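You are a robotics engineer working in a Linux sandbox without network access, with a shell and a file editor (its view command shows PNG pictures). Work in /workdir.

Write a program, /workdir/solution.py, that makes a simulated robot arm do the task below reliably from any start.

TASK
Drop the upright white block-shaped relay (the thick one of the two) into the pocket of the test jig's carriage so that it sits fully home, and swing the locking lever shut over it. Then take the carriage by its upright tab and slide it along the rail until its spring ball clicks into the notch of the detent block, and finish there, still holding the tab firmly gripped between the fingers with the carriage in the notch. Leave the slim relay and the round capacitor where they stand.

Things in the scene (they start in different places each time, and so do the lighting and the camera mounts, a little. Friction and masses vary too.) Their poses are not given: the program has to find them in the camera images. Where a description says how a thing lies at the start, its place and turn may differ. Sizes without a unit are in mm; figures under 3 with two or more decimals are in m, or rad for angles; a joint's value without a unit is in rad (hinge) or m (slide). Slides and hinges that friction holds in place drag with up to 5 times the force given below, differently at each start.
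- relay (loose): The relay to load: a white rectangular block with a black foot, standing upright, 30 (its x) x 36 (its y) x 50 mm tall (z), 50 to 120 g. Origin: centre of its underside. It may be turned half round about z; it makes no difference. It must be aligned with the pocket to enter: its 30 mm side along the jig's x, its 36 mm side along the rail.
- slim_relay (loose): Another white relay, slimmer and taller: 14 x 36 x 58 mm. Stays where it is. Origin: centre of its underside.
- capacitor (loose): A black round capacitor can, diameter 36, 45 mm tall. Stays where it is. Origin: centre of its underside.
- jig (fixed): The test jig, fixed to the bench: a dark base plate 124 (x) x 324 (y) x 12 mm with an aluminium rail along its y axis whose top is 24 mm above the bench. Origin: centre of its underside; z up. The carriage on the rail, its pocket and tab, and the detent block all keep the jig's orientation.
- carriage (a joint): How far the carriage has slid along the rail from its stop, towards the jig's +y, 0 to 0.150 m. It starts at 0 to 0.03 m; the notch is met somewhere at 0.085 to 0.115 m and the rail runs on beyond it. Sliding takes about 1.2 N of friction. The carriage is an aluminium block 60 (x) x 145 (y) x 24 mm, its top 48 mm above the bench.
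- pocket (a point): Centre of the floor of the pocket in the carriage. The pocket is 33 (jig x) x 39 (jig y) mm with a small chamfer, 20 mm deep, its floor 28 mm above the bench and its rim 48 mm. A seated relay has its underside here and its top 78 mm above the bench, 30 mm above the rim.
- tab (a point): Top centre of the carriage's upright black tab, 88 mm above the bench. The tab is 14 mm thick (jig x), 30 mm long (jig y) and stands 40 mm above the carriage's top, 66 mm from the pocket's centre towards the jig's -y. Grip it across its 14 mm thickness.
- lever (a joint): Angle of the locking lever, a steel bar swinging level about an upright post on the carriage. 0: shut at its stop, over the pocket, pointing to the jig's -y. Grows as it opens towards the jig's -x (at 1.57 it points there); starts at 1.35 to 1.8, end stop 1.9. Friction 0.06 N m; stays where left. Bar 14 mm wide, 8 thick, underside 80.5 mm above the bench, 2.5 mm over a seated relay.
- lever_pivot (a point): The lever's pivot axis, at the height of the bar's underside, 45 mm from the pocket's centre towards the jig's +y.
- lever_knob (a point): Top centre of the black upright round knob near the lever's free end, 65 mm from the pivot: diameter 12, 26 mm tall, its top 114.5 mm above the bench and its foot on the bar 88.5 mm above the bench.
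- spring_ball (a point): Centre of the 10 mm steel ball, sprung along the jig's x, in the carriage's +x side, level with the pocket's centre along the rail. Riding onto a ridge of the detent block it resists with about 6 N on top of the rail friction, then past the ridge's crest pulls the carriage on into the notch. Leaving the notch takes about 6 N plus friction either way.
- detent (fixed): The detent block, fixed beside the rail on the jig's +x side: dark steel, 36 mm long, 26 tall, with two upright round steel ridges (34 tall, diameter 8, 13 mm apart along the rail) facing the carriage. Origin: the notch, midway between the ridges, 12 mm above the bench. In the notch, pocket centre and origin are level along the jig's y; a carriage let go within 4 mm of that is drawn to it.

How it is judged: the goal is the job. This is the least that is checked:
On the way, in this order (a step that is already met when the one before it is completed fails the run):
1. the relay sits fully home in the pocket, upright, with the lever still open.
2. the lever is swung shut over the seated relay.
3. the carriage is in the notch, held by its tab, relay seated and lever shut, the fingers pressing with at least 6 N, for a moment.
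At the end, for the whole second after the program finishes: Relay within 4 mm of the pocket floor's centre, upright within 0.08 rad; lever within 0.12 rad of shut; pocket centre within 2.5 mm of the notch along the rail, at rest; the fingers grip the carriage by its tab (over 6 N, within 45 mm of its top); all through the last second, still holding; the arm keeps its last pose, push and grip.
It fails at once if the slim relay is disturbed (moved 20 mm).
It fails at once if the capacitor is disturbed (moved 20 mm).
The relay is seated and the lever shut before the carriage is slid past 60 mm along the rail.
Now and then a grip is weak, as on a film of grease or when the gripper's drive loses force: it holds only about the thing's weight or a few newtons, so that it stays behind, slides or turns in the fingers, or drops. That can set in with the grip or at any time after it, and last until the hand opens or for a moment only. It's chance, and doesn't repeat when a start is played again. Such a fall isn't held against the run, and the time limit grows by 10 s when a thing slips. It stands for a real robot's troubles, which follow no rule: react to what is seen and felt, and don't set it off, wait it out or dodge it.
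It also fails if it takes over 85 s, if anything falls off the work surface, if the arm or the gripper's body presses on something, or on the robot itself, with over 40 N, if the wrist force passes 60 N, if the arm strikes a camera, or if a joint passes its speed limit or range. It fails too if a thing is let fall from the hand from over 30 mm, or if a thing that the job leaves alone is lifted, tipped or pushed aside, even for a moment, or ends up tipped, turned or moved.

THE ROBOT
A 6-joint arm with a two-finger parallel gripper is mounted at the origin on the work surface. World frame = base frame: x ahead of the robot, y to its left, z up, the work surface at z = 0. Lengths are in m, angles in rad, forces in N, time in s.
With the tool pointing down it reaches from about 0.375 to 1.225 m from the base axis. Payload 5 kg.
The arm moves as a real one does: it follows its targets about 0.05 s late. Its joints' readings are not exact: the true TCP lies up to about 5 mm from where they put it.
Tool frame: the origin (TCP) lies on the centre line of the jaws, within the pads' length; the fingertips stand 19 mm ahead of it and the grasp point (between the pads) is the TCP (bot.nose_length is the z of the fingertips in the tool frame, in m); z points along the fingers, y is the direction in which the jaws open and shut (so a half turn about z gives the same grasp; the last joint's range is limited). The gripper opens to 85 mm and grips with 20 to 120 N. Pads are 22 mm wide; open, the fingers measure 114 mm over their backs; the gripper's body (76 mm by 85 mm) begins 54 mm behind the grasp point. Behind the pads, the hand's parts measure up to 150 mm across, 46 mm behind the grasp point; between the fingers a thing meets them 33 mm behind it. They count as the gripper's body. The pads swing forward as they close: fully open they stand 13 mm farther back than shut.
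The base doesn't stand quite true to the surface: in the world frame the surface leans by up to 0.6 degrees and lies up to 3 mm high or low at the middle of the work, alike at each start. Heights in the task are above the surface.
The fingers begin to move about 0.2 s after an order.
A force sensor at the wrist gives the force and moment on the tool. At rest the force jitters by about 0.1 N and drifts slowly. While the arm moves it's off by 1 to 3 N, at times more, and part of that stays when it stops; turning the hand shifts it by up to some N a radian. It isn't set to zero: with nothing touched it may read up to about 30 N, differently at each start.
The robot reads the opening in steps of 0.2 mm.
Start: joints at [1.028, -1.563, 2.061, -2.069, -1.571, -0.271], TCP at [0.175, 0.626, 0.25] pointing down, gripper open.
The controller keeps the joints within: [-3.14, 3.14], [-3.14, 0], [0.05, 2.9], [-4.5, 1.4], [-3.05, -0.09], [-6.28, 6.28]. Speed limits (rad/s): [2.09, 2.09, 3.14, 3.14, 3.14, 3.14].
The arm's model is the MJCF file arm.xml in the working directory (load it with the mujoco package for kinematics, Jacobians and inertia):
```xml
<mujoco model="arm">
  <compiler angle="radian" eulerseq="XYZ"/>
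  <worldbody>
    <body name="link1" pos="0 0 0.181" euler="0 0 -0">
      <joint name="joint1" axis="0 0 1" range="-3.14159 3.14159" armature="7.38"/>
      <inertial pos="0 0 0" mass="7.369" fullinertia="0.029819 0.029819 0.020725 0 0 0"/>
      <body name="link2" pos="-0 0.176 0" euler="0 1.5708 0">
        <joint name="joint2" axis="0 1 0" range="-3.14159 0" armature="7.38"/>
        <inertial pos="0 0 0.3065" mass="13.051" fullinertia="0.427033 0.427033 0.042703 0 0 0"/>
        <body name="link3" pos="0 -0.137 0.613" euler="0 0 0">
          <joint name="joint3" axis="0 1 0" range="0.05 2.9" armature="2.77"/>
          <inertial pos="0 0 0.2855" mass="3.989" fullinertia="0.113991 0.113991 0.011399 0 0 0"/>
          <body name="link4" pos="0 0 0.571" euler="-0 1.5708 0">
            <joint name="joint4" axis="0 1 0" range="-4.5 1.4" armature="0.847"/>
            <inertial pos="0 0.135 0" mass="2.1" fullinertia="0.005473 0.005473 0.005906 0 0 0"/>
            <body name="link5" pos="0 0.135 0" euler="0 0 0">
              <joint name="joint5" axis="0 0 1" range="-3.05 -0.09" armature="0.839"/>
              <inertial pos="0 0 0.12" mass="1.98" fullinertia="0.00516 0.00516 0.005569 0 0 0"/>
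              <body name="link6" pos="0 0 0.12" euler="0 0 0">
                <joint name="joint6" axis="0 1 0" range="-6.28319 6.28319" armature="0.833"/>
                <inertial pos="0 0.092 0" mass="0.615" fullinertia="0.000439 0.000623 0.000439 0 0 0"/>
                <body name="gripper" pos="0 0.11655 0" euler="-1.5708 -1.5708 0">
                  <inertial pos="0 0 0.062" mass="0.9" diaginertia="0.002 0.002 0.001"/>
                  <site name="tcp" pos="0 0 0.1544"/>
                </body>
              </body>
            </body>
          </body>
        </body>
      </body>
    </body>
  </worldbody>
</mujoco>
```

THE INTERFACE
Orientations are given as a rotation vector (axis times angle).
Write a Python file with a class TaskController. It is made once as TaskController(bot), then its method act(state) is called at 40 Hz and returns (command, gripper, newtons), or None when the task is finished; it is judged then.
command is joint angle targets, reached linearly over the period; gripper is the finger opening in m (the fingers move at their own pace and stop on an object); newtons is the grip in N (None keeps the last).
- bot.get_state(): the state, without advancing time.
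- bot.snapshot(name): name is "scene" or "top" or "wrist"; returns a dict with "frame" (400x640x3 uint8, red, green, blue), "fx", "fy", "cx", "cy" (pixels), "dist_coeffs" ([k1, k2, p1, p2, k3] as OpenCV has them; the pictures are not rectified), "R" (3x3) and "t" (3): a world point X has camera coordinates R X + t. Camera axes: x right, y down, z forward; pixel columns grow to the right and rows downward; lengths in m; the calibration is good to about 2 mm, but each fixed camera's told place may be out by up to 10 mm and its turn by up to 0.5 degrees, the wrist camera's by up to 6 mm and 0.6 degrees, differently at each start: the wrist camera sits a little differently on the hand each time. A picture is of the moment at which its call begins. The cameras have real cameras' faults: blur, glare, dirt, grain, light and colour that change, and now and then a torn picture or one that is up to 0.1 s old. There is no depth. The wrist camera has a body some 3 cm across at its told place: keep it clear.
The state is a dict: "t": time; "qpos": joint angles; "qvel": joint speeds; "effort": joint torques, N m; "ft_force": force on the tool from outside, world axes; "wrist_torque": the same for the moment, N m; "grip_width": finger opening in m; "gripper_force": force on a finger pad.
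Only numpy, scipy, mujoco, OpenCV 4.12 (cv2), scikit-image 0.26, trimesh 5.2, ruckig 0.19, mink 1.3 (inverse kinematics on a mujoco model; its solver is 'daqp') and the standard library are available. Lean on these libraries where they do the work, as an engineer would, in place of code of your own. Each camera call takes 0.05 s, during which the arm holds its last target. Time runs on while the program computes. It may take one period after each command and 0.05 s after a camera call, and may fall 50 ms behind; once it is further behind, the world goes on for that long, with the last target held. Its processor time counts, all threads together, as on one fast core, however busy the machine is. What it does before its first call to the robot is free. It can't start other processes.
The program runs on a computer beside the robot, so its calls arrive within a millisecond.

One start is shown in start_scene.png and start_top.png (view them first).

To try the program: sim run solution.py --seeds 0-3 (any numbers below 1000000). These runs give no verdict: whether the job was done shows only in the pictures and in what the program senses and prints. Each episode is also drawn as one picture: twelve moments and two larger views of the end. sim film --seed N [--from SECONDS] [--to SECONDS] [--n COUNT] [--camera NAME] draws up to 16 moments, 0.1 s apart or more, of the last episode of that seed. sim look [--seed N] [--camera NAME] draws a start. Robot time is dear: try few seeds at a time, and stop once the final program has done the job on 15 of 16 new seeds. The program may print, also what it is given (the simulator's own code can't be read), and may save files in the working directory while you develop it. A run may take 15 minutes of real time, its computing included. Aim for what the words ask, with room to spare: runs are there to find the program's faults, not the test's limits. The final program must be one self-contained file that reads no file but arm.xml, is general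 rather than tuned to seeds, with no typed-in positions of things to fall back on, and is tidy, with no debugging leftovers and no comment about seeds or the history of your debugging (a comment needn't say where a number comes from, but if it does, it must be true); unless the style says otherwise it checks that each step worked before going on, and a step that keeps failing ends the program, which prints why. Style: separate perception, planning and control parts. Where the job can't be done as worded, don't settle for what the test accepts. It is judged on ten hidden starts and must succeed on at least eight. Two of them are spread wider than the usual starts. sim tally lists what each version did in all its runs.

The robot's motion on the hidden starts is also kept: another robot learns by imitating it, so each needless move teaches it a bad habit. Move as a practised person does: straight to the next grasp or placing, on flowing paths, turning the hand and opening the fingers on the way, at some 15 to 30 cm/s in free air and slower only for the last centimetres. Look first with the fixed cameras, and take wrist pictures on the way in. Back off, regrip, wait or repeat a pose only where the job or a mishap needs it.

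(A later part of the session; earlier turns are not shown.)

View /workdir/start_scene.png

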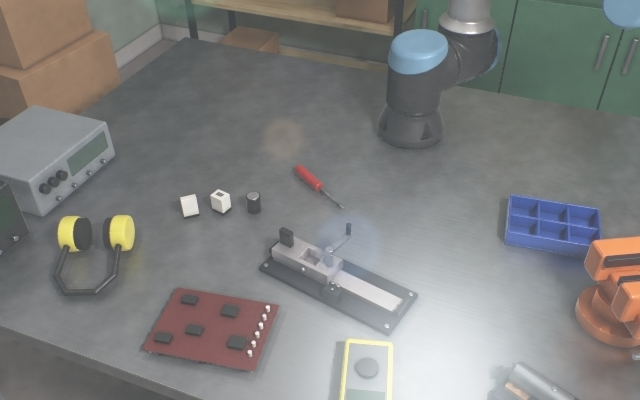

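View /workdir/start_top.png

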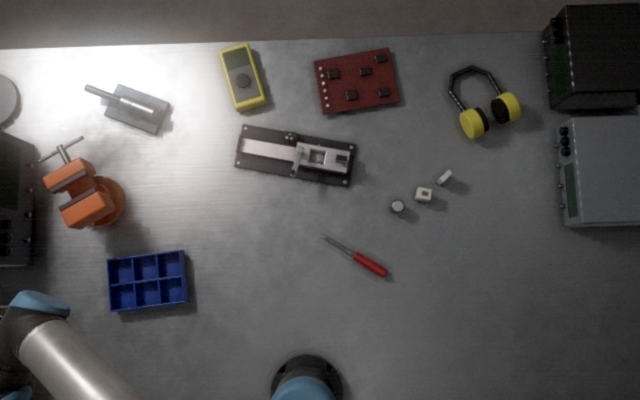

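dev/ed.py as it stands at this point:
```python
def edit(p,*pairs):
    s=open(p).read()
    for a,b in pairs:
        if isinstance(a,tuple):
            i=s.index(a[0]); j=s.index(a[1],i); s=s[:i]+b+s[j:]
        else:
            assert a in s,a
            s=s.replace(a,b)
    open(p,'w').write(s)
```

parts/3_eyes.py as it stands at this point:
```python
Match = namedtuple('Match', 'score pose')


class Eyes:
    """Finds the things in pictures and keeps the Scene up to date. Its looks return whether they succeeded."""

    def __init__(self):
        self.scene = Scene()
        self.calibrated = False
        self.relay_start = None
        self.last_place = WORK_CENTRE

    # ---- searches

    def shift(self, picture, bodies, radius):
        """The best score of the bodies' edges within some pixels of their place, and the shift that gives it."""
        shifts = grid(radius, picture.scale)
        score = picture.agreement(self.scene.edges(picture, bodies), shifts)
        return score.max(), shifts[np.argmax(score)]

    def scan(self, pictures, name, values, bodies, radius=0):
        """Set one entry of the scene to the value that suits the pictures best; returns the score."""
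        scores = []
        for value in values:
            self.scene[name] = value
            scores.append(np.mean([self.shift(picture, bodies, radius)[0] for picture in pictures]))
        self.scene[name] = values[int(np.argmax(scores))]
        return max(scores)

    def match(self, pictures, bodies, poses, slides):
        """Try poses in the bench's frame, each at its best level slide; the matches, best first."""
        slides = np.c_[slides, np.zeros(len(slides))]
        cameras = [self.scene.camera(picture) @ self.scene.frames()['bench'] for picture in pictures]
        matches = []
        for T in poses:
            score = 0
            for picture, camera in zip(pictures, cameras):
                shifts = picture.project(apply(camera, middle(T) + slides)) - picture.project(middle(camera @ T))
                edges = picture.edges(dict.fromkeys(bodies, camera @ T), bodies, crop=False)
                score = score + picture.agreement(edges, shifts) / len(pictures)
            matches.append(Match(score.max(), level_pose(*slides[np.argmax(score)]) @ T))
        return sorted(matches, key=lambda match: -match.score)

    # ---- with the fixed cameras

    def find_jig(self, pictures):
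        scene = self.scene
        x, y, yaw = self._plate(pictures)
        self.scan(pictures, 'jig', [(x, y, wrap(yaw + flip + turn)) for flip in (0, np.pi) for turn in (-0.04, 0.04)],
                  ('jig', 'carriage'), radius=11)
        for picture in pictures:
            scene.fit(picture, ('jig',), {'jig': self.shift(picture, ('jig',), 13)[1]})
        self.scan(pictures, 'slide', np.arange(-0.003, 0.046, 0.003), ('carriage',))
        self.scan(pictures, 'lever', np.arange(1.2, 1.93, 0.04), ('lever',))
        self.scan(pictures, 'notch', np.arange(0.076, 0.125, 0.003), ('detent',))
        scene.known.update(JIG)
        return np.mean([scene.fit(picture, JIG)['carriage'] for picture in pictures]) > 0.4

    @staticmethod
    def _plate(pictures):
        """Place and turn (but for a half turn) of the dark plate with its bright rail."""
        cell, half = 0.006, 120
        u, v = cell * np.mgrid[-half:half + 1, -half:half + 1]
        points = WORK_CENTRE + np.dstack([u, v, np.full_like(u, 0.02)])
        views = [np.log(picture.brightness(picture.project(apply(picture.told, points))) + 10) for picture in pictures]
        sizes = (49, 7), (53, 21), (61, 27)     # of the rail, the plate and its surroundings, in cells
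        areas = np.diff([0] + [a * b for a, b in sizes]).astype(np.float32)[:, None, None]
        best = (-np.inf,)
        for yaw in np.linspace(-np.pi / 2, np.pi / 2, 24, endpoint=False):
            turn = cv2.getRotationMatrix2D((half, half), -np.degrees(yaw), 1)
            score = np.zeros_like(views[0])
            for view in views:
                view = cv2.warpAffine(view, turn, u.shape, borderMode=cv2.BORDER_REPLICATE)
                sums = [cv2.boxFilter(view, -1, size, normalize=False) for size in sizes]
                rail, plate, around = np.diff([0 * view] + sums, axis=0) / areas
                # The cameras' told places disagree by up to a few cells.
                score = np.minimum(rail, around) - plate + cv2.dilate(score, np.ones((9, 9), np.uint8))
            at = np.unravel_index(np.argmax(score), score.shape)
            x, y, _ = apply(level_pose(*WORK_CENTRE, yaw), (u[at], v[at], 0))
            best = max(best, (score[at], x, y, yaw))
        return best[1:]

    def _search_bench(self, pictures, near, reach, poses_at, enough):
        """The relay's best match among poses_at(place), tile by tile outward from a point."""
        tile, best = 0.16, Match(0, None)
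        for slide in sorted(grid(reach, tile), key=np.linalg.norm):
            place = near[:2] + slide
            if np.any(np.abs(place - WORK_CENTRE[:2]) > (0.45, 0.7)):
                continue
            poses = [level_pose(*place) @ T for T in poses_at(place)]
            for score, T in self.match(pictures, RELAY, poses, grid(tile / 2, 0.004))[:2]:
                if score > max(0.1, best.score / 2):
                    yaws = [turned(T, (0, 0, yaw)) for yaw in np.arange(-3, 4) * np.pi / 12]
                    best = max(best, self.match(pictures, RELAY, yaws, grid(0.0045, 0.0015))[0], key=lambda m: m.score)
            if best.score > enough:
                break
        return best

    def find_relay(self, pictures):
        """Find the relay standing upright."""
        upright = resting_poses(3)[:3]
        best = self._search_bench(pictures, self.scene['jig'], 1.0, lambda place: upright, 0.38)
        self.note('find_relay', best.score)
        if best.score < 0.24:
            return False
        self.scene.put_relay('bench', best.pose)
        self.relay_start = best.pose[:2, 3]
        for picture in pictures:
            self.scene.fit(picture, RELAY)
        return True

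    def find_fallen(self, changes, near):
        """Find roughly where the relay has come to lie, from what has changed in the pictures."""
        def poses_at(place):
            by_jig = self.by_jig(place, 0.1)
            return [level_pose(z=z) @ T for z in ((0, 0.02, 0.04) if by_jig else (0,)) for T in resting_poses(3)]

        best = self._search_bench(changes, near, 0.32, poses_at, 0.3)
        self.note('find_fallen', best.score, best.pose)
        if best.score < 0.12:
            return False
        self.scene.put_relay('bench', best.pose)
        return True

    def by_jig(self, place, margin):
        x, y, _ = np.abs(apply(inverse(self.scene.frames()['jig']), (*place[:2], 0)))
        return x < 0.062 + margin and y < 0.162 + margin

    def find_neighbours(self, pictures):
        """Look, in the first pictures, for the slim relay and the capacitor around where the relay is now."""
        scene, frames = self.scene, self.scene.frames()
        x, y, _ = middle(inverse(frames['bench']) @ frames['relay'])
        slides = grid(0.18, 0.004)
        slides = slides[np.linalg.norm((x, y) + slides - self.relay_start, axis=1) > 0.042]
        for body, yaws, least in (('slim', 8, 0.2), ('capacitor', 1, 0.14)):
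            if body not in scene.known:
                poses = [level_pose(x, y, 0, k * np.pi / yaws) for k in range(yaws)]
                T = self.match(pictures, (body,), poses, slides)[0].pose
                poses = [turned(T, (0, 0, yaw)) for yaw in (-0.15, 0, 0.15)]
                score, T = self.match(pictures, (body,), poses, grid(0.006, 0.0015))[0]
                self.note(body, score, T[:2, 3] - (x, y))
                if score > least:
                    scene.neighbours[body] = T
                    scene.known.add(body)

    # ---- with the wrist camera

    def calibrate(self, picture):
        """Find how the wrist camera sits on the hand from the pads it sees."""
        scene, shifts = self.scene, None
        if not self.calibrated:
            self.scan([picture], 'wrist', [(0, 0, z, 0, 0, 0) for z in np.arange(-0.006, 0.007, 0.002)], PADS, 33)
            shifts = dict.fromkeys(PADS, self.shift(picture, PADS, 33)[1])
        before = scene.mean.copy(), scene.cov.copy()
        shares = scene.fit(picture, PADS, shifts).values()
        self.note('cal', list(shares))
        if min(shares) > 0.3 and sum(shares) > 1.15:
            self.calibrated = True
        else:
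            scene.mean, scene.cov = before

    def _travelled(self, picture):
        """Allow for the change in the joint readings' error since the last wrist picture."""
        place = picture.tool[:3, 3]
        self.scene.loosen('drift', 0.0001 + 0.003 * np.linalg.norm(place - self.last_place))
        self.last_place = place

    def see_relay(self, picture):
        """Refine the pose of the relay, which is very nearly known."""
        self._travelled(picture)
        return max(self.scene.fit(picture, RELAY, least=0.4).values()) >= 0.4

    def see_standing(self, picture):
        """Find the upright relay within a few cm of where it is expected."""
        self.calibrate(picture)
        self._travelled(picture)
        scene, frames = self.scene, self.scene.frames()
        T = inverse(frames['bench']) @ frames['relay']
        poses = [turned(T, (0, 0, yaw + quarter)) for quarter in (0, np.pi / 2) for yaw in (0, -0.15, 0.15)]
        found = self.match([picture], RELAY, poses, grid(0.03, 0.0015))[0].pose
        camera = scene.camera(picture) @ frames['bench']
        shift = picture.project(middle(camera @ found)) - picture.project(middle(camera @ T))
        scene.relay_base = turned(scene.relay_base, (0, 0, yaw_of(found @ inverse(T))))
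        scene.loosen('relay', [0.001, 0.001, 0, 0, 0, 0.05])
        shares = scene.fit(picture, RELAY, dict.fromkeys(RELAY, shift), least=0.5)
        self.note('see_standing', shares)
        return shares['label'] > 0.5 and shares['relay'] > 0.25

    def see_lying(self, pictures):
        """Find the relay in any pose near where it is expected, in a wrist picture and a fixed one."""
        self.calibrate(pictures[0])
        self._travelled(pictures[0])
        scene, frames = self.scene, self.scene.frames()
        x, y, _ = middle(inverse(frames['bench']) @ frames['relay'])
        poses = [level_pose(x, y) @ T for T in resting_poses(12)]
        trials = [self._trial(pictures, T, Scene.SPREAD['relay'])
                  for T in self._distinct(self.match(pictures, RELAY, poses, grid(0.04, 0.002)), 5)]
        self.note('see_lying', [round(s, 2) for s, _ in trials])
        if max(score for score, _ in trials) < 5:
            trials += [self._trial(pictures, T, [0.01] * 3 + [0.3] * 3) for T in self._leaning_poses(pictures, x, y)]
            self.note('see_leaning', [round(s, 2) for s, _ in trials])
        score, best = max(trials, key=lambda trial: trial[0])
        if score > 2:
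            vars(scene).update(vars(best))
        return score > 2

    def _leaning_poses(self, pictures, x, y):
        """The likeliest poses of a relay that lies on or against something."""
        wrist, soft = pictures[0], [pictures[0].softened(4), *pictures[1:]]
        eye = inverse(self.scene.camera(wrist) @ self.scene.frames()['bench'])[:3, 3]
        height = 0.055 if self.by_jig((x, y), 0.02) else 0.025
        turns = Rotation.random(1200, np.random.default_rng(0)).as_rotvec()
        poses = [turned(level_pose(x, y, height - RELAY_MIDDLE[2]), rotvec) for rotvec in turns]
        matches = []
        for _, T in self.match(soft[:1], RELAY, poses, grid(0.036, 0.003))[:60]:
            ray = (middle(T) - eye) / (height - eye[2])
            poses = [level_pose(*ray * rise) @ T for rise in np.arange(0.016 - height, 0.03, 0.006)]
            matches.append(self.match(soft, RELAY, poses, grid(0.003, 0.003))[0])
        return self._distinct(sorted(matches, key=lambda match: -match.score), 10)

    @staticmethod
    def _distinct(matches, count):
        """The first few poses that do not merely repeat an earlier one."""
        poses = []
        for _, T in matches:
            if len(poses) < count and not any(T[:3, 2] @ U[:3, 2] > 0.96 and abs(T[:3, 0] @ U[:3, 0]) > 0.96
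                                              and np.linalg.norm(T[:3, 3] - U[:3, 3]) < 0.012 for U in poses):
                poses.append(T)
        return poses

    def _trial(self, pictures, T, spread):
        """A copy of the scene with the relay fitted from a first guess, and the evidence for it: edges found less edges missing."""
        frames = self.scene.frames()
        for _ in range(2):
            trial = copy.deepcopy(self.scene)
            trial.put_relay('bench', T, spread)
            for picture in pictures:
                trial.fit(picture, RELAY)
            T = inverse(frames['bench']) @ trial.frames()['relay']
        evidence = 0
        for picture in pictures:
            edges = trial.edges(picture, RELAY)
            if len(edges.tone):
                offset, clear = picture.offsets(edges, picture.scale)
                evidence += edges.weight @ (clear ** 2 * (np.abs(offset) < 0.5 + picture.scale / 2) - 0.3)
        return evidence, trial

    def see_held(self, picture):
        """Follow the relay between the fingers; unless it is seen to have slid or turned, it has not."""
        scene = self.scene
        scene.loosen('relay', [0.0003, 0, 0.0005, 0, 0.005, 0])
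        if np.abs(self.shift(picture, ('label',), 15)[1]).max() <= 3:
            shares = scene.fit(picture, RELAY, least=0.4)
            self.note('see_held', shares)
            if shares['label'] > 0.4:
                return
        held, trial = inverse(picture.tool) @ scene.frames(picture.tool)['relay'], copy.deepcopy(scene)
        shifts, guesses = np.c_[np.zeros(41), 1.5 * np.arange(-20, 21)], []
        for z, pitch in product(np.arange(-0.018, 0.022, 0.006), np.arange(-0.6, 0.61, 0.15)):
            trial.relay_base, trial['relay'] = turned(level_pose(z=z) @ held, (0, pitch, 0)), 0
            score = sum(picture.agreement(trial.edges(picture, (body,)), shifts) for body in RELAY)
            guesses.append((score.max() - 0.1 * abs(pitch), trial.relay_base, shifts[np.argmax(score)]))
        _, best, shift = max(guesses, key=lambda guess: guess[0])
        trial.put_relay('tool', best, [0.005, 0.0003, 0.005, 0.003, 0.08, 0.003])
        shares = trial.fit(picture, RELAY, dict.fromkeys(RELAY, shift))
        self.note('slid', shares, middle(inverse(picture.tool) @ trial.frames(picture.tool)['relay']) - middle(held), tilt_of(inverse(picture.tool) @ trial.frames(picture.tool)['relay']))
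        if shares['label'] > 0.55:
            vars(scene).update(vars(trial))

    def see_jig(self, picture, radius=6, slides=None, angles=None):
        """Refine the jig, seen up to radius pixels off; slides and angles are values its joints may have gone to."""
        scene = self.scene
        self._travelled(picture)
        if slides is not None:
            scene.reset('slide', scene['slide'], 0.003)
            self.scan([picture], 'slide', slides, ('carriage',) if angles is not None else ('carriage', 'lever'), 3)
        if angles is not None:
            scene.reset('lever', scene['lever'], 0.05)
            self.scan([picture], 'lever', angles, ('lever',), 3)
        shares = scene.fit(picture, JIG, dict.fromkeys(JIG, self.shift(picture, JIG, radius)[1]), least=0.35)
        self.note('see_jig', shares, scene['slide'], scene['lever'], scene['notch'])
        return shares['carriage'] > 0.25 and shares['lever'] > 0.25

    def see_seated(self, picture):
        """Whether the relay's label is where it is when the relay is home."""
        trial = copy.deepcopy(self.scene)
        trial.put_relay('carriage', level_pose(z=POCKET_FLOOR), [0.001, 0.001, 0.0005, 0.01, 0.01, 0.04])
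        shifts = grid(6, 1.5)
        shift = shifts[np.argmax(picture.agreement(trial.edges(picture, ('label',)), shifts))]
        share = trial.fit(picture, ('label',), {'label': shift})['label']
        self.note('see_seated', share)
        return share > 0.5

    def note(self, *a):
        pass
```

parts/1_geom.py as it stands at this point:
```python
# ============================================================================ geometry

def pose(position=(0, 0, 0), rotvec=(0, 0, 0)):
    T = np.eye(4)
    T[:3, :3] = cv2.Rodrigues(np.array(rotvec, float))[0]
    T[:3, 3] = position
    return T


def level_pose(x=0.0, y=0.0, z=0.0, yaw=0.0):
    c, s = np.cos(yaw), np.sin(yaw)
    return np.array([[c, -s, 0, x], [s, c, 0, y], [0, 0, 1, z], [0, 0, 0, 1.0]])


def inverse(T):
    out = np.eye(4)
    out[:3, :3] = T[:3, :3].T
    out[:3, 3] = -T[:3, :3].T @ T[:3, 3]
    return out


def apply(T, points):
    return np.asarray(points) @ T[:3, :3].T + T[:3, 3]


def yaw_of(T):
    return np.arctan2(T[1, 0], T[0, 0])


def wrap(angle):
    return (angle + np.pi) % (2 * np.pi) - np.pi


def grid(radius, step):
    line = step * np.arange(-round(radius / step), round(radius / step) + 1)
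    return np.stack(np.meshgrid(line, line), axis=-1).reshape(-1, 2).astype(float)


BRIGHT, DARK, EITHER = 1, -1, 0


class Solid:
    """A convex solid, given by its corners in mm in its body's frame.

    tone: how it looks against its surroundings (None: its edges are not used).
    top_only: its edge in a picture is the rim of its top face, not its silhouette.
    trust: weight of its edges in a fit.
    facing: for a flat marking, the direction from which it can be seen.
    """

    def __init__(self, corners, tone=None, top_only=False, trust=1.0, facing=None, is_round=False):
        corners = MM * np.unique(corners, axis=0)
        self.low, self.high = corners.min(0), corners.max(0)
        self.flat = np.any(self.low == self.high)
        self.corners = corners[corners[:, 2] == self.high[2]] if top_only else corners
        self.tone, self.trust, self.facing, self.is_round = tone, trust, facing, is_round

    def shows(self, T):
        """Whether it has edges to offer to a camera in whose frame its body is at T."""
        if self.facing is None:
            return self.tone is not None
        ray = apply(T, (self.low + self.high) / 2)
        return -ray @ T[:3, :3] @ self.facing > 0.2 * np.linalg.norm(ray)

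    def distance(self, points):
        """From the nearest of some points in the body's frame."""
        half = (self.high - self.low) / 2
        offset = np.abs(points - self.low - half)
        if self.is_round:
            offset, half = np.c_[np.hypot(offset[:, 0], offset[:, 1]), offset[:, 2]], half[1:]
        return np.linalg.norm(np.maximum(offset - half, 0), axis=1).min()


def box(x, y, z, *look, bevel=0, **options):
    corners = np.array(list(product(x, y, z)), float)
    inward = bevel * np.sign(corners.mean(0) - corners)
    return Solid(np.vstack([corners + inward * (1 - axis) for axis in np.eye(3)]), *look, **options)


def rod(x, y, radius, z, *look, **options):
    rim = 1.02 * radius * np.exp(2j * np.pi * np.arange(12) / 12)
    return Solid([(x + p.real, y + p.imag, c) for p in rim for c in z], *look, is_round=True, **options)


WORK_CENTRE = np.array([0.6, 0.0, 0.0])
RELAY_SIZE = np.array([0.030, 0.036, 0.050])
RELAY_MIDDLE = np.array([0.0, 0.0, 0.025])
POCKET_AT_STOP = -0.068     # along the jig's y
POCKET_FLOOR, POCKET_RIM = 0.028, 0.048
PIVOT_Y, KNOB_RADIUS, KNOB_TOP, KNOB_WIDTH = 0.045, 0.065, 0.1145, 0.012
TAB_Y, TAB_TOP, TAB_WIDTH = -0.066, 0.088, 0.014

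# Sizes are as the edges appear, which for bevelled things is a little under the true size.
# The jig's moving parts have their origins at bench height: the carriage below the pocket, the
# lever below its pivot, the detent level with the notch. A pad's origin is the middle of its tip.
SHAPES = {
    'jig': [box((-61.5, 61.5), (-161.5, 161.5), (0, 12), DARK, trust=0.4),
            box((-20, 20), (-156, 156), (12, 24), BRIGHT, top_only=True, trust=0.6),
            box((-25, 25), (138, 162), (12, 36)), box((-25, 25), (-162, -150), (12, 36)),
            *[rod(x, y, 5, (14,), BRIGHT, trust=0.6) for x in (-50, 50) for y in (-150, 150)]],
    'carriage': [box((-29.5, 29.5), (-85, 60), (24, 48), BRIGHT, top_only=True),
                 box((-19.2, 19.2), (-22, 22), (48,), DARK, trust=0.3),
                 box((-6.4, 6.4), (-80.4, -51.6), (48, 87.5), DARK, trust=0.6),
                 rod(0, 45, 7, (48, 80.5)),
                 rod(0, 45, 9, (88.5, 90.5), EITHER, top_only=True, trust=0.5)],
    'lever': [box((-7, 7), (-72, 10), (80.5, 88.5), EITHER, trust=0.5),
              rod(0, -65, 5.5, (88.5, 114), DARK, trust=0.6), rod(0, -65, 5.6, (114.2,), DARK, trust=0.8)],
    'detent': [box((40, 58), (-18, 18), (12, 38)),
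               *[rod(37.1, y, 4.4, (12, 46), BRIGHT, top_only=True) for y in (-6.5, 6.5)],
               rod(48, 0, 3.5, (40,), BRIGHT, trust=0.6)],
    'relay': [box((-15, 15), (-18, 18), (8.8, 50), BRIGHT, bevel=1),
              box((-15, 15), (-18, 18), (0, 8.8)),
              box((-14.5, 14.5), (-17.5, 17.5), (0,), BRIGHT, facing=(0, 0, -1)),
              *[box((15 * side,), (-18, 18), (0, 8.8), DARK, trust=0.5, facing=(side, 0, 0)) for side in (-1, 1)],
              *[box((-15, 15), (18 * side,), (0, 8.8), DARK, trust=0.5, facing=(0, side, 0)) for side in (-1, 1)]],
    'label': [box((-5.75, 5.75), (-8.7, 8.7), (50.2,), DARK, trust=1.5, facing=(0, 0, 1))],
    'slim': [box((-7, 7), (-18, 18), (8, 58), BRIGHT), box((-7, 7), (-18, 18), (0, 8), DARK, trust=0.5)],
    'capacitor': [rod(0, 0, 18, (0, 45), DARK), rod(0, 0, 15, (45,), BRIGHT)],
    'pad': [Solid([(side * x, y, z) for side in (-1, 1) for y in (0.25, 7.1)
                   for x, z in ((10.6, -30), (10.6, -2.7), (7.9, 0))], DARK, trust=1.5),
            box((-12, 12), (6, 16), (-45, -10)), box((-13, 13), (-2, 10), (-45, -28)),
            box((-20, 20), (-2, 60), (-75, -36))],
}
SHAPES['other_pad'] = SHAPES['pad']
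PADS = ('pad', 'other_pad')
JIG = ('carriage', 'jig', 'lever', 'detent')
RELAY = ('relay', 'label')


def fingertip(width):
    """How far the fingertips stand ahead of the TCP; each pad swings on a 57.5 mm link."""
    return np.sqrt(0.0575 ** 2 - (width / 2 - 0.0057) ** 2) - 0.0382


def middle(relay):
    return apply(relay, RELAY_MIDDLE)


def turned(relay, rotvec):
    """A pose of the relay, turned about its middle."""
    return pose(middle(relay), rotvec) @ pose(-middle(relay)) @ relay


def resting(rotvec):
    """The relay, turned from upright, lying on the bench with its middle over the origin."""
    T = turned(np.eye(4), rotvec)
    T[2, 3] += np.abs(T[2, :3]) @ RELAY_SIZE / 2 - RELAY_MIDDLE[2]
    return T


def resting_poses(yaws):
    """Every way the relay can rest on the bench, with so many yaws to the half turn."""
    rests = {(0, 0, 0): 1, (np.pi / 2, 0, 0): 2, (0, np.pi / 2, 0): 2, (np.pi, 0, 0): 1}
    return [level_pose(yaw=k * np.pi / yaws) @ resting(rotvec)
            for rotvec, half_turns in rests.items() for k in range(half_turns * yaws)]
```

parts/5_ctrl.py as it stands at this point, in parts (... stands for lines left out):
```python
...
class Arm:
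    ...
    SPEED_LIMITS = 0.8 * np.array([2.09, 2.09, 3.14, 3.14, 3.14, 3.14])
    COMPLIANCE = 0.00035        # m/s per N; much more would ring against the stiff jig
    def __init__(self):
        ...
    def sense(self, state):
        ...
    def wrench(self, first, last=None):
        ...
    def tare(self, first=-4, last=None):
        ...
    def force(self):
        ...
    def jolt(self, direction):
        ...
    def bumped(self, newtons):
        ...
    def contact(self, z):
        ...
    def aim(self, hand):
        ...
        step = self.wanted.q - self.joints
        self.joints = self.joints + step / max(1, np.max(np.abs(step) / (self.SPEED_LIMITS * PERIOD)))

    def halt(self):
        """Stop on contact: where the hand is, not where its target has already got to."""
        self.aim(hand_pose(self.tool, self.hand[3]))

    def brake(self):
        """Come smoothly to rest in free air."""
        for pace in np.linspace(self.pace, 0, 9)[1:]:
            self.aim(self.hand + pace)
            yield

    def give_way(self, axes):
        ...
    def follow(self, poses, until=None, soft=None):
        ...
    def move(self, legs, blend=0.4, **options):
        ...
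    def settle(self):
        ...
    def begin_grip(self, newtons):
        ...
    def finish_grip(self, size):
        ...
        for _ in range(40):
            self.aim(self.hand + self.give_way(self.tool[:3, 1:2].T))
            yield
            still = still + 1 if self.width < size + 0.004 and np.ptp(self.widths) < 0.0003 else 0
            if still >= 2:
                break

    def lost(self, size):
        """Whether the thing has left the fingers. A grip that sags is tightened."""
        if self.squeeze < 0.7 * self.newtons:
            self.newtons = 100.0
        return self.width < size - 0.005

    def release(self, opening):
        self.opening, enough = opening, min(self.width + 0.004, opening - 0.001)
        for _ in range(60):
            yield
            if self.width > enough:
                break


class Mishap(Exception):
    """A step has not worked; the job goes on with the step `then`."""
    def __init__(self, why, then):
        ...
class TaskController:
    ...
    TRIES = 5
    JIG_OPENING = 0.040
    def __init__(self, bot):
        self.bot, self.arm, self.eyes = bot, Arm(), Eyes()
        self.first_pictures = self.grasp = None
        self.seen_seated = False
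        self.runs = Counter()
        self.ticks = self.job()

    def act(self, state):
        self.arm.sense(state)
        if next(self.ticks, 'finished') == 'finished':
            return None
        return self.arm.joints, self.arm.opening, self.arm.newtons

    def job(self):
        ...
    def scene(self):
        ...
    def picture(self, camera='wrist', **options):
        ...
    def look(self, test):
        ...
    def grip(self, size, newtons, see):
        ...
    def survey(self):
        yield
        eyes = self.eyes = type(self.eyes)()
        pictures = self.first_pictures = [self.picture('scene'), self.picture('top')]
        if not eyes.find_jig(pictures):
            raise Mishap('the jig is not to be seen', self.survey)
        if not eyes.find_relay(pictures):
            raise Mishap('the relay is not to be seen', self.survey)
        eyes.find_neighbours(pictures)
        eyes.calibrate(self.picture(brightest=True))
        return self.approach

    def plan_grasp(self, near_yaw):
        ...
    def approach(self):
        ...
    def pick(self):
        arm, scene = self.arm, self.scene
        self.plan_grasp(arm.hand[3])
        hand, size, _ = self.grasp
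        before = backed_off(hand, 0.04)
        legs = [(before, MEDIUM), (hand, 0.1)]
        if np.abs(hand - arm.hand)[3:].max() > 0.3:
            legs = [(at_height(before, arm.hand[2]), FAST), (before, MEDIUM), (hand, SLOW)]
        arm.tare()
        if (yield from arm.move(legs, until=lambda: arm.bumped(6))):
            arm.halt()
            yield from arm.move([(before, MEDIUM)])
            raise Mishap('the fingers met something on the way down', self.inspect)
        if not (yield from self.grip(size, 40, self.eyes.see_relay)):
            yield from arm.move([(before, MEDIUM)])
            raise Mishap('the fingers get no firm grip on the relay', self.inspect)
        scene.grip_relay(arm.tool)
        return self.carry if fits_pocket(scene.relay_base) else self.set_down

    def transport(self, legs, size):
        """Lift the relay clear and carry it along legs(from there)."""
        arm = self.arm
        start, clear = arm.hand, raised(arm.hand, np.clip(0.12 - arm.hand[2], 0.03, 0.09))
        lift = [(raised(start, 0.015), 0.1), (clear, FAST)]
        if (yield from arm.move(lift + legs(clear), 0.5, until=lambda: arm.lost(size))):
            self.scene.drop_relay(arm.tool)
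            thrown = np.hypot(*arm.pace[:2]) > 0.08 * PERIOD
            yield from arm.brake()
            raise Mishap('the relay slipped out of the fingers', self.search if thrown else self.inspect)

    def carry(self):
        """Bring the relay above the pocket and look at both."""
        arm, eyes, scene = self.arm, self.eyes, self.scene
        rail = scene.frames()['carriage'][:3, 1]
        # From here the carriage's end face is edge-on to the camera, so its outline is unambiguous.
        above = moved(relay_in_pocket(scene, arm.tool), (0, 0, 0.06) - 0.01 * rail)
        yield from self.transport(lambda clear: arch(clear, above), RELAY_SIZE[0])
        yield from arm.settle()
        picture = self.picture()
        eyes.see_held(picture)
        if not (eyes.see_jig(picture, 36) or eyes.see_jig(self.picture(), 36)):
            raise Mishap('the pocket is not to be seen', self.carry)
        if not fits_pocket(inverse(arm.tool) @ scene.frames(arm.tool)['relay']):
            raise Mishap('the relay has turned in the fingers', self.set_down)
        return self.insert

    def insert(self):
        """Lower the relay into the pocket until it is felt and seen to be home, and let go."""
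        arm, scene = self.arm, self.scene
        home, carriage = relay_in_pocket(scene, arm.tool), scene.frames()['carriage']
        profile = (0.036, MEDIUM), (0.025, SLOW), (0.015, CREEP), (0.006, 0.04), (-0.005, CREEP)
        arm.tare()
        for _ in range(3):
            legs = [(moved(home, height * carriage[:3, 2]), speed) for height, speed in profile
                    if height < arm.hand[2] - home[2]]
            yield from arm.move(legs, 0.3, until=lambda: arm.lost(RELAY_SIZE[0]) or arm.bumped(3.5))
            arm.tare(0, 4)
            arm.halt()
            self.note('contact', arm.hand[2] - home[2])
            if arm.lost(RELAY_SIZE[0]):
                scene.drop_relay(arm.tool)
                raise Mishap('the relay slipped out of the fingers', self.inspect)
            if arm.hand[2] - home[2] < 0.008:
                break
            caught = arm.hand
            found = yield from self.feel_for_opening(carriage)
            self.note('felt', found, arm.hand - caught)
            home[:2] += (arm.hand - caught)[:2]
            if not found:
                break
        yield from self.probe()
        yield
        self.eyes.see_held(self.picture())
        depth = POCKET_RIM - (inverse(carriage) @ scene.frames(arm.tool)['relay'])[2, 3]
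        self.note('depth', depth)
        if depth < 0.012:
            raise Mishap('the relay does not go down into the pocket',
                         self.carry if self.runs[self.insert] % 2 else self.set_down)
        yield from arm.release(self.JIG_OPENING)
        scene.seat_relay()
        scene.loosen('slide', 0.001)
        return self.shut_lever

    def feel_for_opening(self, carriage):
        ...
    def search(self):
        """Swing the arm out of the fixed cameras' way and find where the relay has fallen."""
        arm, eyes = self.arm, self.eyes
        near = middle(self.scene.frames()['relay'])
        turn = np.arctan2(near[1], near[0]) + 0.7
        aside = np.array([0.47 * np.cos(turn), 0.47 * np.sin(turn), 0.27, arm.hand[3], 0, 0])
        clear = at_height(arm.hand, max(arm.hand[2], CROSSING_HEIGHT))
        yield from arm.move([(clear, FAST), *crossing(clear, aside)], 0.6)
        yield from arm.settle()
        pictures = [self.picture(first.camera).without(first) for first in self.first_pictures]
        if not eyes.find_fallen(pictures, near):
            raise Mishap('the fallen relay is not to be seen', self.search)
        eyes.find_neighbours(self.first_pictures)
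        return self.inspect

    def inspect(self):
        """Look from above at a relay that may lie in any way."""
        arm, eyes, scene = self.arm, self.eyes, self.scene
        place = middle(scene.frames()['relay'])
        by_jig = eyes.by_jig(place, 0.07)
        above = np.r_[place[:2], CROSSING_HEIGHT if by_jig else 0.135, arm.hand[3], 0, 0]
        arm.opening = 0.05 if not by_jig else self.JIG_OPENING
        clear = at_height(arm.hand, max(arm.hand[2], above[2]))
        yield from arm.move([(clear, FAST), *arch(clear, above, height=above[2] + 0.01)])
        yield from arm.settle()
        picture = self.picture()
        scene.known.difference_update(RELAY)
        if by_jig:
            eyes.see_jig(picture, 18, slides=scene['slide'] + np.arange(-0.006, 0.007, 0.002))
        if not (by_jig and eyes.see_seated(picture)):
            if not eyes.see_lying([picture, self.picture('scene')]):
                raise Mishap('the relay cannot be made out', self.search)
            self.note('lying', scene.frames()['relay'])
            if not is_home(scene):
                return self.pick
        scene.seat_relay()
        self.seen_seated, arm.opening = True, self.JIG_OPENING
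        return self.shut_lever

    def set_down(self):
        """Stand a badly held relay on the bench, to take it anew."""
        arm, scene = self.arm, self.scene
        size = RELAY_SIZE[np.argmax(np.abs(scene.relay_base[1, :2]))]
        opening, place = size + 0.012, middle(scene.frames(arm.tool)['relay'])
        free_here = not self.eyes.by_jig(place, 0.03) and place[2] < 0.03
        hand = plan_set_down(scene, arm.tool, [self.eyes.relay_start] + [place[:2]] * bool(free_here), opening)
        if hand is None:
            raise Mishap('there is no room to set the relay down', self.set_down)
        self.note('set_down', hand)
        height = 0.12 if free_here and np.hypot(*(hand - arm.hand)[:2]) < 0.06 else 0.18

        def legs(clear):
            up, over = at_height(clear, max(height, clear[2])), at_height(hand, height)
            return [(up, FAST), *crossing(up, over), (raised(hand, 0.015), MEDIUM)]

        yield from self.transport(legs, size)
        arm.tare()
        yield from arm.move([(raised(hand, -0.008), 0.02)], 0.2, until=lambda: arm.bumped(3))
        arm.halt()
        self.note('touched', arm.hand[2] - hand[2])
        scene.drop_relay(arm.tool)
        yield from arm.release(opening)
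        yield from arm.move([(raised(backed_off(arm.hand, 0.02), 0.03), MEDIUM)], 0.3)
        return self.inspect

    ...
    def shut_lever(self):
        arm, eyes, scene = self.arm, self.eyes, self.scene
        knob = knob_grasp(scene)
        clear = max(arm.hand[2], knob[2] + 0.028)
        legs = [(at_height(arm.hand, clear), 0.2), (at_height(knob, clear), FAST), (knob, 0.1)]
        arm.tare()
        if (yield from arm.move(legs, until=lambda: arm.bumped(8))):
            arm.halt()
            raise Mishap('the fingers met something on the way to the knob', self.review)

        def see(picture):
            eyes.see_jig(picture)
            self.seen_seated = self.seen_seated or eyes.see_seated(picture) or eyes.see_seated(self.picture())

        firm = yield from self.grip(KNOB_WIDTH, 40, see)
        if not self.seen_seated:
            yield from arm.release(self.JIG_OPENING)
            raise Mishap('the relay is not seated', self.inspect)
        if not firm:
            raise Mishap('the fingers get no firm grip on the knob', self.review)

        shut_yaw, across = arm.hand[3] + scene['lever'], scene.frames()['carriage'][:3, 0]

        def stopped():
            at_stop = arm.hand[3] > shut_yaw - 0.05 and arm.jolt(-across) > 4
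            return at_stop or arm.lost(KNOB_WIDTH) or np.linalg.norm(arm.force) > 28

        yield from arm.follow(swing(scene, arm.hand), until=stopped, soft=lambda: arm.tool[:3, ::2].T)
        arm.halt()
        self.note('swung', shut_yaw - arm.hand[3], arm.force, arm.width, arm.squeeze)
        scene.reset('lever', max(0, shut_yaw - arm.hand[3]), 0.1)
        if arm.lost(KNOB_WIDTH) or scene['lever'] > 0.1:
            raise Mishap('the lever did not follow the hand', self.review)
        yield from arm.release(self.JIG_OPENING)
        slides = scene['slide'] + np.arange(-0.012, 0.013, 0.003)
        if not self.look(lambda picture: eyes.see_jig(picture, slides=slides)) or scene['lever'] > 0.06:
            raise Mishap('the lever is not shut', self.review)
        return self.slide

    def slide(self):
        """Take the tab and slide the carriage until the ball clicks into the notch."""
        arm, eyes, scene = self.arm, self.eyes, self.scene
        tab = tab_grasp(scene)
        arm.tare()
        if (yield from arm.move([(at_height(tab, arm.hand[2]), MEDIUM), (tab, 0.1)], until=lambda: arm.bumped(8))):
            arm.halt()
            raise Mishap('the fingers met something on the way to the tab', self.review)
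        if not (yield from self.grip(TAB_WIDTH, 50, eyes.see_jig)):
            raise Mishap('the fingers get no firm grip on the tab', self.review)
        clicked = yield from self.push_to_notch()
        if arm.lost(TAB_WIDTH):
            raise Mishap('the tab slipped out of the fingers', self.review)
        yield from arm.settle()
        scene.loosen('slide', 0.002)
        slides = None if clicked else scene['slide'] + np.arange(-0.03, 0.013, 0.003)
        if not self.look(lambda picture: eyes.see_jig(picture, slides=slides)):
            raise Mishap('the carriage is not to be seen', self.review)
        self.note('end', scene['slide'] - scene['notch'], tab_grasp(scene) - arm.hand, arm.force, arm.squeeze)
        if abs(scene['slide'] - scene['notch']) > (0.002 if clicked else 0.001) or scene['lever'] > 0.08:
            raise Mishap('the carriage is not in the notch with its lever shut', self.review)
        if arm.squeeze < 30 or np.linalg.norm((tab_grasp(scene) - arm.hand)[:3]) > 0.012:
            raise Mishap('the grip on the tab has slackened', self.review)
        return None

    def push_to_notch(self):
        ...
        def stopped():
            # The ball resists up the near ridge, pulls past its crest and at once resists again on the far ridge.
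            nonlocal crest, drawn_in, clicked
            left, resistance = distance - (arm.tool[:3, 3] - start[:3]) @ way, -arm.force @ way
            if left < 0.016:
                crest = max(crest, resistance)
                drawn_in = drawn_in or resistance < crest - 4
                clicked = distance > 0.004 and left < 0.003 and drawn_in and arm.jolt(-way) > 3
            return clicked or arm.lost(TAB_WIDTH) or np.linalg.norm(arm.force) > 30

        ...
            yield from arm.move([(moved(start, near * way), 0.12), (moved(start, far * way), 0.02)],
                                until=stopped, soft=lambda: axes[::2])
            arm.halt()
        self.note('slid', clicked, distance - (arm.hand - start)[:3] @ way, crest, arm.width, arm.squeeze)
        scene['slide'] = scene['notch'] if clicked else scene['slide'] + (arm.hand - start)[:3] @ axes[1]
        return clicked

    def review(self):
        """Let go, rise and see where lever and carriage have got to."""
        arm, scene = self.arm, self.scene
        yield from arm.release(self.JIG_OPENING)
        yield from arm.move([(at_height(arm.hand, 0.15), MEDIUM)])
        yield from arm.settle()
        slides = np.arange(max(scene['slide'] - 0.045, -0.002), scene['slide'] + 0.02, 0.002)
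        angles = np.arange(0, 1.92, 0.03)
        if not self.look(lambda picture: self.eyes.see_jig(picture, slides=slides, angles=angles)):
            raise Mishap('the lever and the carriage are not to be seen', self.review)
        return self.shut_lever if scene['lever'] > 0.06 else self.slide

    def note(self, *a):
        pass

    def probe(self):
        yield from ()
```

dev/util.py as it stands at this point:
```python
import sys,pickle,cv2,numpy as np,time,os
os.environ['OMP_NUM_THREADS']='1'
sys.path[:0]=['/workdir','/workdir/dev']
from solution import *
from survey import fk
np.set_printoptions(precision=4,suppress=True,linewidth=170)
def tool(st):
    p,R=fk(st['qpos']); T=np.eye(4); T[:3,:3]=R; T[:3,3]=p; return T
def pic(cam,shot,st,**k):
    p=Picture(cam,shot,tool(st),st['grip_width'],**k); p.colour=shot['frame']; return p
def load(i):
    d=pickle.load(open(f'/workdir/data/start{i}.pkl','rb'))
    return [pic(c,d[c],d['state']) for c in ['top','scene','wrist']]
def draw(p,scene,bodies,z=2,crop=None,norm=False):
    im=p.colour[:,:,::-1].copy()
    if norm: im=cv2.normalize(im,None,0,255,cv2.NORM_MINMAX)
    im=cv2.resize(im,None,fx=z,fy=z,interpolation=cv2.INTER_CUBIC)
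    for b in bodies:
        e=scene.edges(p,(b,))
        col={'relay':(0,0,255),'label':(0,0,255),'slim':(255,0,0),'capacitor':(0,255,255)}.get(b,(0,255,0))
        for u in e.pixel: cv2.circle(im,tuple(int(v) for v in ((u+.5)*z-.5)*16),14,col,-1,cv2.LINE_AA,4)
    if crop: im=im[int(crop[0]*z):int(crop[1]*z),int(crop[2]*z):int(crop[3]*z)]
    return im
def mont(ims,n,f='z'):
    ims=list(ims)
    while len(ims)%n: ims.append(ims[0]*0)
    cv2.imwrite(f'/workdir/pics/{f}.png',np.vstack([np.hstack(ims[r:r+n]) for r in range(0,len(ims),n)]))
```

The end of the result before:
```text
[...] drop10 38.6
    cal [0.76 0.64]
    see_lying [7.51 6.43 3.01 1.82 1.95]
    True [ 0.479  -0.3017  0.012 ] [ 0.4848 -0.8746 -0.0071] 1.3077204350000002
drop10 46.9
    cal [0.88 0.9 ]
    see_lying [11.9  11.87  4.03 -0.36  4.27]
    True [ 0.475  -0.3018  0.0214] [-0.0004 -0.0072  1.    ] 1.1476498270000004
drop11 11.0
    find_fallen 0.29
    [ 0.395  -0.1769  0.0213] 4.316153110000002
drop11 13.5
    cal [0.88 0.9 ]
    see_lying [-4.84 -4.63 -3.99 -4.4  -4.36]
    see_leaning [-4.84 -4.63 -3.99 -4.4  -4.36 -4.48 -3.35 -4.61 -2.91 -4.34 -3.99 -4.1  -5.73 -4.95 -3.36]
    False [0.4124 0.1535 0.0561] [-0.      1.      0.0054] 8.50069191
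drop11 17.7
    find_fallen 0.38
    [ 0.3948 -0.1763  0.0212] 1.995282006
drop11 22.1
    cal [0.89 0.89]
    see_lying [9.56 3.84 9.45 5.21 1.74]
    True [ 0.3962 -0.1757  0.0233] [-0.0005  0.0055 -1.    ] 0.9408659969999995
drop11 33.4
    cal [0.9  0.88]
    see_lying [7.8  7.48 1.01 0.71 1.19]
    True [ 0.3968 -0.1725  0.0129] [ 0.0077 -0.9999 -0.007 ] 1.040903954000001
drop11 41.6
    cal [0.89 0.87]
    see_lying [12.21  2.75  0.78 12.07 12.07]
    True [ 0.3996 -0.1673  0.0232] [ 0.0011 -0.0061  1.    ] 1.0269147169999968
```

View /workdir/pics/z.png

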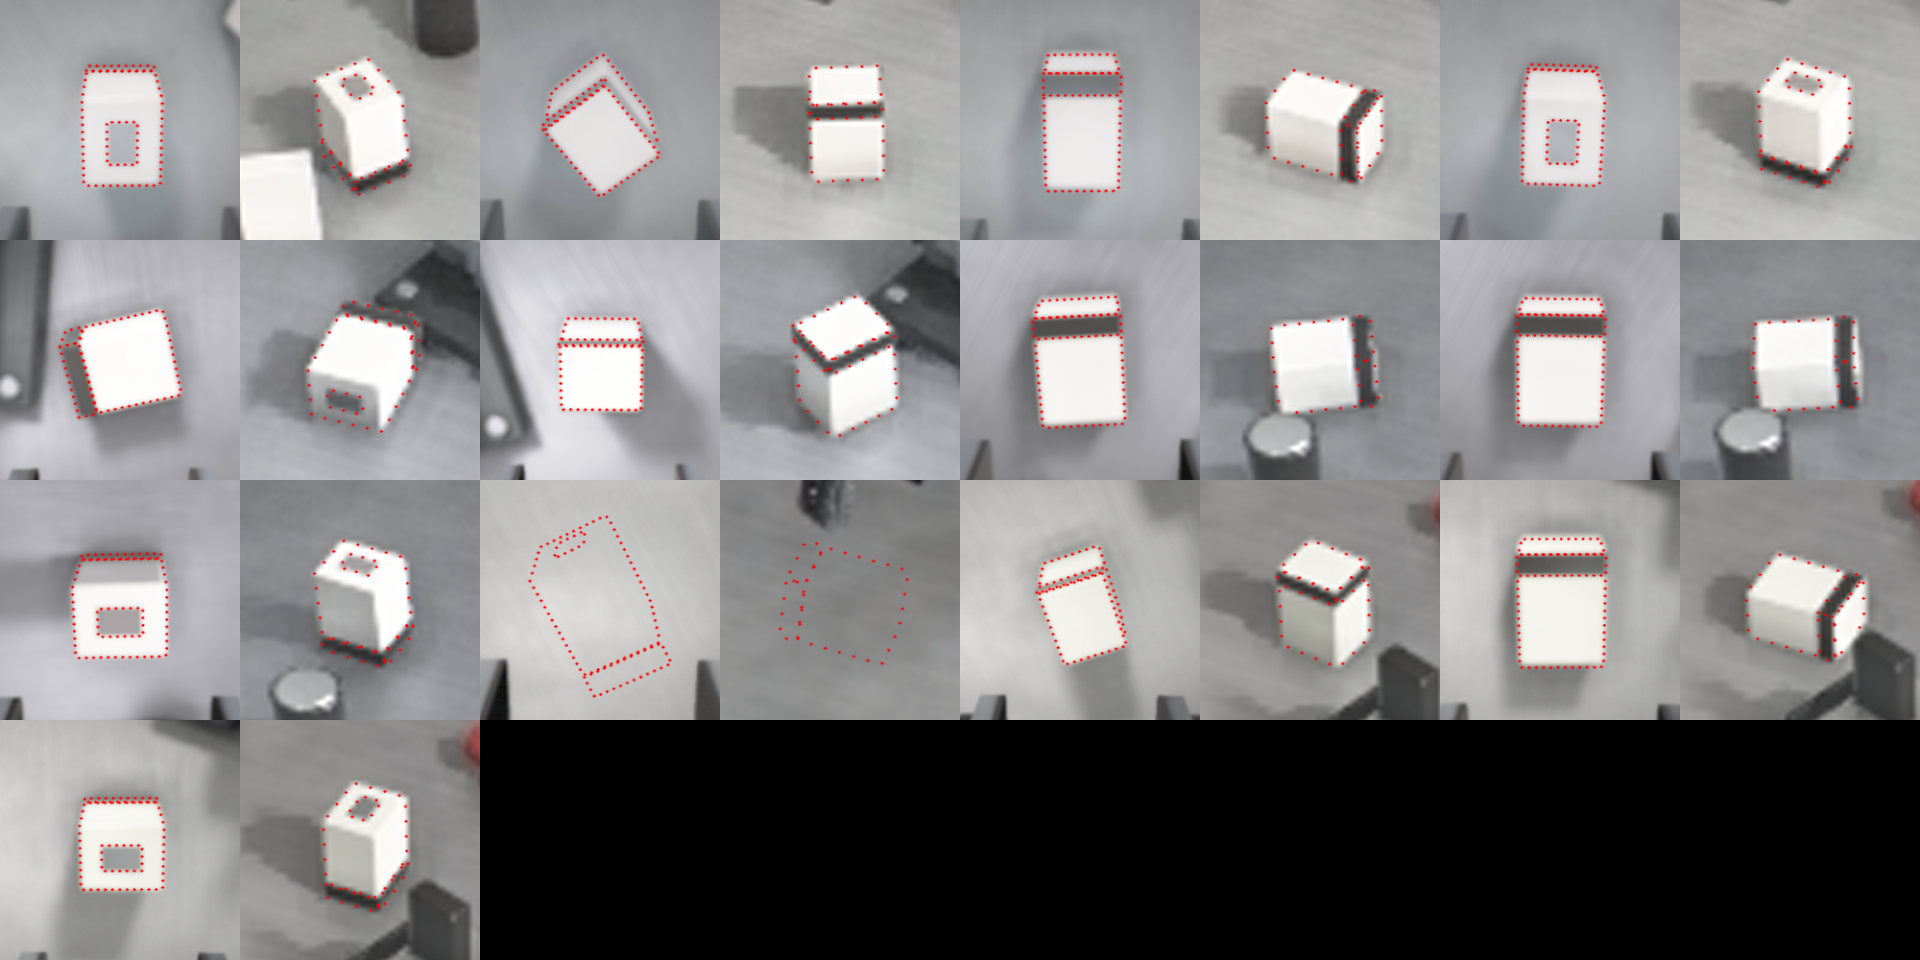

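```bash
cd /workdir; export OMP_NUM_THREADS=1; python - <<'E'
import sys; sys.path.insert(0,'dev')
from ed import edit
edit('parts/3_eyes.py',
("('slim', 8, 0.2)","('slim', 8, 0.25)"),
("        slides = slides[np.linalg.norm((x, y) + slides - self.relay_start, axis=1) > 0.042]\n",
"        places = (x, y) + slides\n        slides = slides[(np.linalg.norm(places - self.relay_start, axis=1) > 0.042) & ~self.by_jig(places, 0)]\n"),
(("    def by_jig(","    def find_neighbours"),'''    def by_jig(self, places, margin):
        """Whether places on the bench are within a margin of the jig's plate."""
        jig = self.scene.frames()['jig']
        return np.all(np.abs((np.asarray(places)[..., :2] - jig[:2, 3]) @ jig[:2, :2]) < PLATE / 2 + margin, axis=-1)

'''),
("poses_at, 0.3)","poses_at, 0.27)"))
edit('parts/1_geom.py',("POCKET_AT_STOP =","PLATE = np.array([0.124, 0.324])\nPOCKET_AT_STOP ="))
edit('parts/5_ctrl.py',
(("    def lost(","    def release("),'''    def lost(self, size):
        """Whether a thing of some size has left the fingers. A grip that sags is tightened."""
        if self.squeeze < 0.7 * self.newtons:
            self.newtons = 100.0
        return self.width < 0.8 * size - 0.001

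    @property
    def slack(self):
        return self.squeeze < 10

'''),
(("        start, clear = arm.hand, raised","    def carry("),'''        start, clear = arm.hand, raised(arm.hand, np.clip(0.12 - arm.hand[2], 0.03, 0.09))
        lift = [(raised(start, 0.015), 0.1), (clear, FAST)]

        def failing():
            return arm.lost(size) or (arm.slack and arm.tool[2, 3] < start[2] + 0.02)

        if not (yield from arm.move(lift + legs(clear), 0.5, until=failing)):
            return
        thrown = np.hypot(*arm.pace[:2]) > 0.08 * PERIOD
        self.lost_at = arm.tool[:3, 3]
        if arm.lost(size):
            self.scene.drop_relay(arm.tool)
            yield from arm.brake()
            raise Mishap('the relay slipped out of the fingers', self.search if thrown else self.inspect)
        yield from arm.brake(4)
        yield from arm.move([(start, 0.03)], 0.2, until=lambda: arm.bumped(3) or arm.lost(size))
        arm.halt()
        self.scene.drop_relay(arm.tool)
        yield from arm.release(size + 0.012)
        raise Mishap('the grip went slack, so the relay was put back', self.inspect)

'''),
('''    def brake(self):''','''    def brake(self, periods=8):'''),
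("np.linspace(self.pace, 0, 9)[1:]","np.linspace(self.pace, 0, periods + 1)[1:]"),
("        self.lost_at = arm.tool[:3, 3]\n",""),
('''        near = middle(self.scene.frames()['relay'])
        turn = np.arctan2(near[1], near[0]) + 0.7
''','''        near = self.last_grip
        turn = min(np.arctan2(near[1], near[0]) + 0.8 + 0.2 * self.runs[self.search], 1.3)
'''),
("self.first_pictures = self.grasp = None","self.first_pictures = self.grasp = self.last_grip = None"),
('''        self.arm.sense(state)
        if next''','''        self.arm.sense(state)
        if self.scene.relay_on == 'tool':
            self.last_grip = self.arm.tool[:3, 3]
        if next'''),
("        eyes.find_neighbours(pictures)\n","        eyes.find_neighbours(pictures)\n        self.last_grip = eyes.relay_start\n"),
("        arm.opening = 0.05 if not by_jig else self.JIG_OPENING\n","        arm.opening = max(arm.opening, self.JIG_OPENING)\n"),
("height = 0.12 if free_here and np.hypot(*(hand - arm.hand)[:2]) < 0.06 else 0.18","height = 0.18 if self.eyes.by_jig(place, 0.09) or np.hypot(*(hand - arm.hand)[:2]) > 0.06 else 0.12"),
("[(raised(hand, -0.008), 0.02)]","[(raised(hand, -0.015), 0.02)]"),
('''        arm.tare()
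        if (yield from arm.move(legs, until=lambda: arm.bumped(8))):
            arm.halt()
            raise Mishap('the fingers met something on the way to the knob\'''','''        if np.linalg.norm((knob - arm.hand)[:3]) < 0.01:
            legs = [(knob, SLOW)]
        arm.tare()
        if (yield from arm.move(legs, until=lambda: arm.bumped(8))):
            arm.halt()
            raise Mishap('the fingers met something on the way to the knob\''''),
("return at_stop or arm.lost(KNOB_WIDTH) or np","return at_stop or arm.lost(KNOB_WIDTH) or arm.slack or np"),
('''        if arm.lost(KNOB_WIDTH) or scene['lever'] > 0.1:
            raise Mishap('the lever did not follow the hand', self.review)
''','''        if arm.lost(KNOB_WIDTH):
            raise Mishap('the knob slipped out of the fingers', self.review)
        if scene['lever'] > 0.06:
            raise Mishap('the grip went slack or the lever jammed', self.take_stock)
'''),
("return clicked or arm.lost(TAB_WIDTH) or np","return clicked or arm.lost(TAB_WIDTH) or arm.slack or np"),
("'the carriage is not in the notch with its lever shut', self.review","'the carriage is not in the notch with its lever shut', self.take_stock"),
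("'the grip on the tab has slackened', self.review","'the grip on the tab has slackened', self.take_stock"),
(("    def review(self):","    def note("),'''    def review(self):
        """Let go and rise clear of knob and tab."""
        yield from self.arm.release(self.JIG_OPENING)
        yield from self.arm.move([(at_height(self.arm.hand, 0.15), MEDIUM)])
        return self.take_stock

    def take_stock(self):
        """With the fingers open, see where lever and carriage have got to."""
        arm, scene = self.arm, self.scene
        yield from arm.release(self.JIG_OPENING)
        yield from arm.settle()
        slides = np.arange(max(scene['slide'] - 0.06, -0.002), scene['slide'] + 0.02, 0.002)
        angles = np.arange(0, 1.92, 0.03)
        if not self.look(lambda picture: self.eyes.see_jig(picture, slides=slides, angles=angles)):
            raise Mishap('the lever and the carriage are not to be seen', self.review)
        return self.shut_lever if scene['lever'] > 0.06 else self.slide

'''),
('''        self.opening, enough = opening, min(self.width + 0.004, opening - 0.001)
        for _ in range(60):
            yield
            if self.width > enough:
                break
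''','''        self.opening, enough = opening, min(self.width + 0.004, opening - 0.001)
        for _ in range(60):
            if self.width > enough:
                break
            yield
'''))
E
python - <<'E'
import sys; sys.path.insert(0,'/workdir/dev')
from util import *
for i in [12,13,14,15,4,5,6,7]:
    d=pickle.load(open(f'data/run{i}.pkl','rb')); L=d['log']; t=np.array([l['t'] for l in L]); F=np.array([l['ft_force'] for l in L]); f=np.array([l['force'] for l in L])
    J=np.array([F[k]-F[max(k-7,0):max(k-3,1)].mean(0) for k in range(len(F))]); N=d['notes']
    g=lambda n,k=0:[a for a,b in N if b.strip()==n][k]
    def mx(a,b): m=(t>a)&(t<b); return '%.1f/%.1f'%(J[m,2].max(),f[m,2].max())
    a,b=g('see_seated')+.45,g('swung')-.05; m=(t>a)&(t<b)
    print(i,'pick',mx(g('see_standing'),g('see_standing')+.9),'insert',mx(g('see_held')+.03,g('contact')-.06),'knob',mx(g('depth')+.5,g('see_seated')-.1),'swing F',np.linalg.norm(f[m],axis=1).max().round(1))
E
```

```text
12 pick 1.3/1.2 insert 1.3/1.5 knob 1.7/1.1 swing F 6.9
13 pick 1.1/1.6 insert 1.3/1.6 knob 2.8/1.4 swing F 7.2
14 pick 1.2/1.5 insert 1.4/1.5 knob 2.5/0.8 swing F 6.7
15 pick 1.4/1.3 insert 1.5/1.4 knob 2.5/0.7 swing F 7.0
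4 pick 1.1/1.6 insert 1.6/1.7 knob 2.1/0.5 swing F 7.9
5 pick 0.9/1.0 insert 1.6/1.5 knob 2.4/0.2 swing F 7.6
6 pick 1.4/1.4 insert 1.8/1.7 knob 2.3/0.6 swing F 7.0
7 pick 1.6/1.1 insert 1.7/1.7 knob 2.7/1.3 swing F 8.1
```

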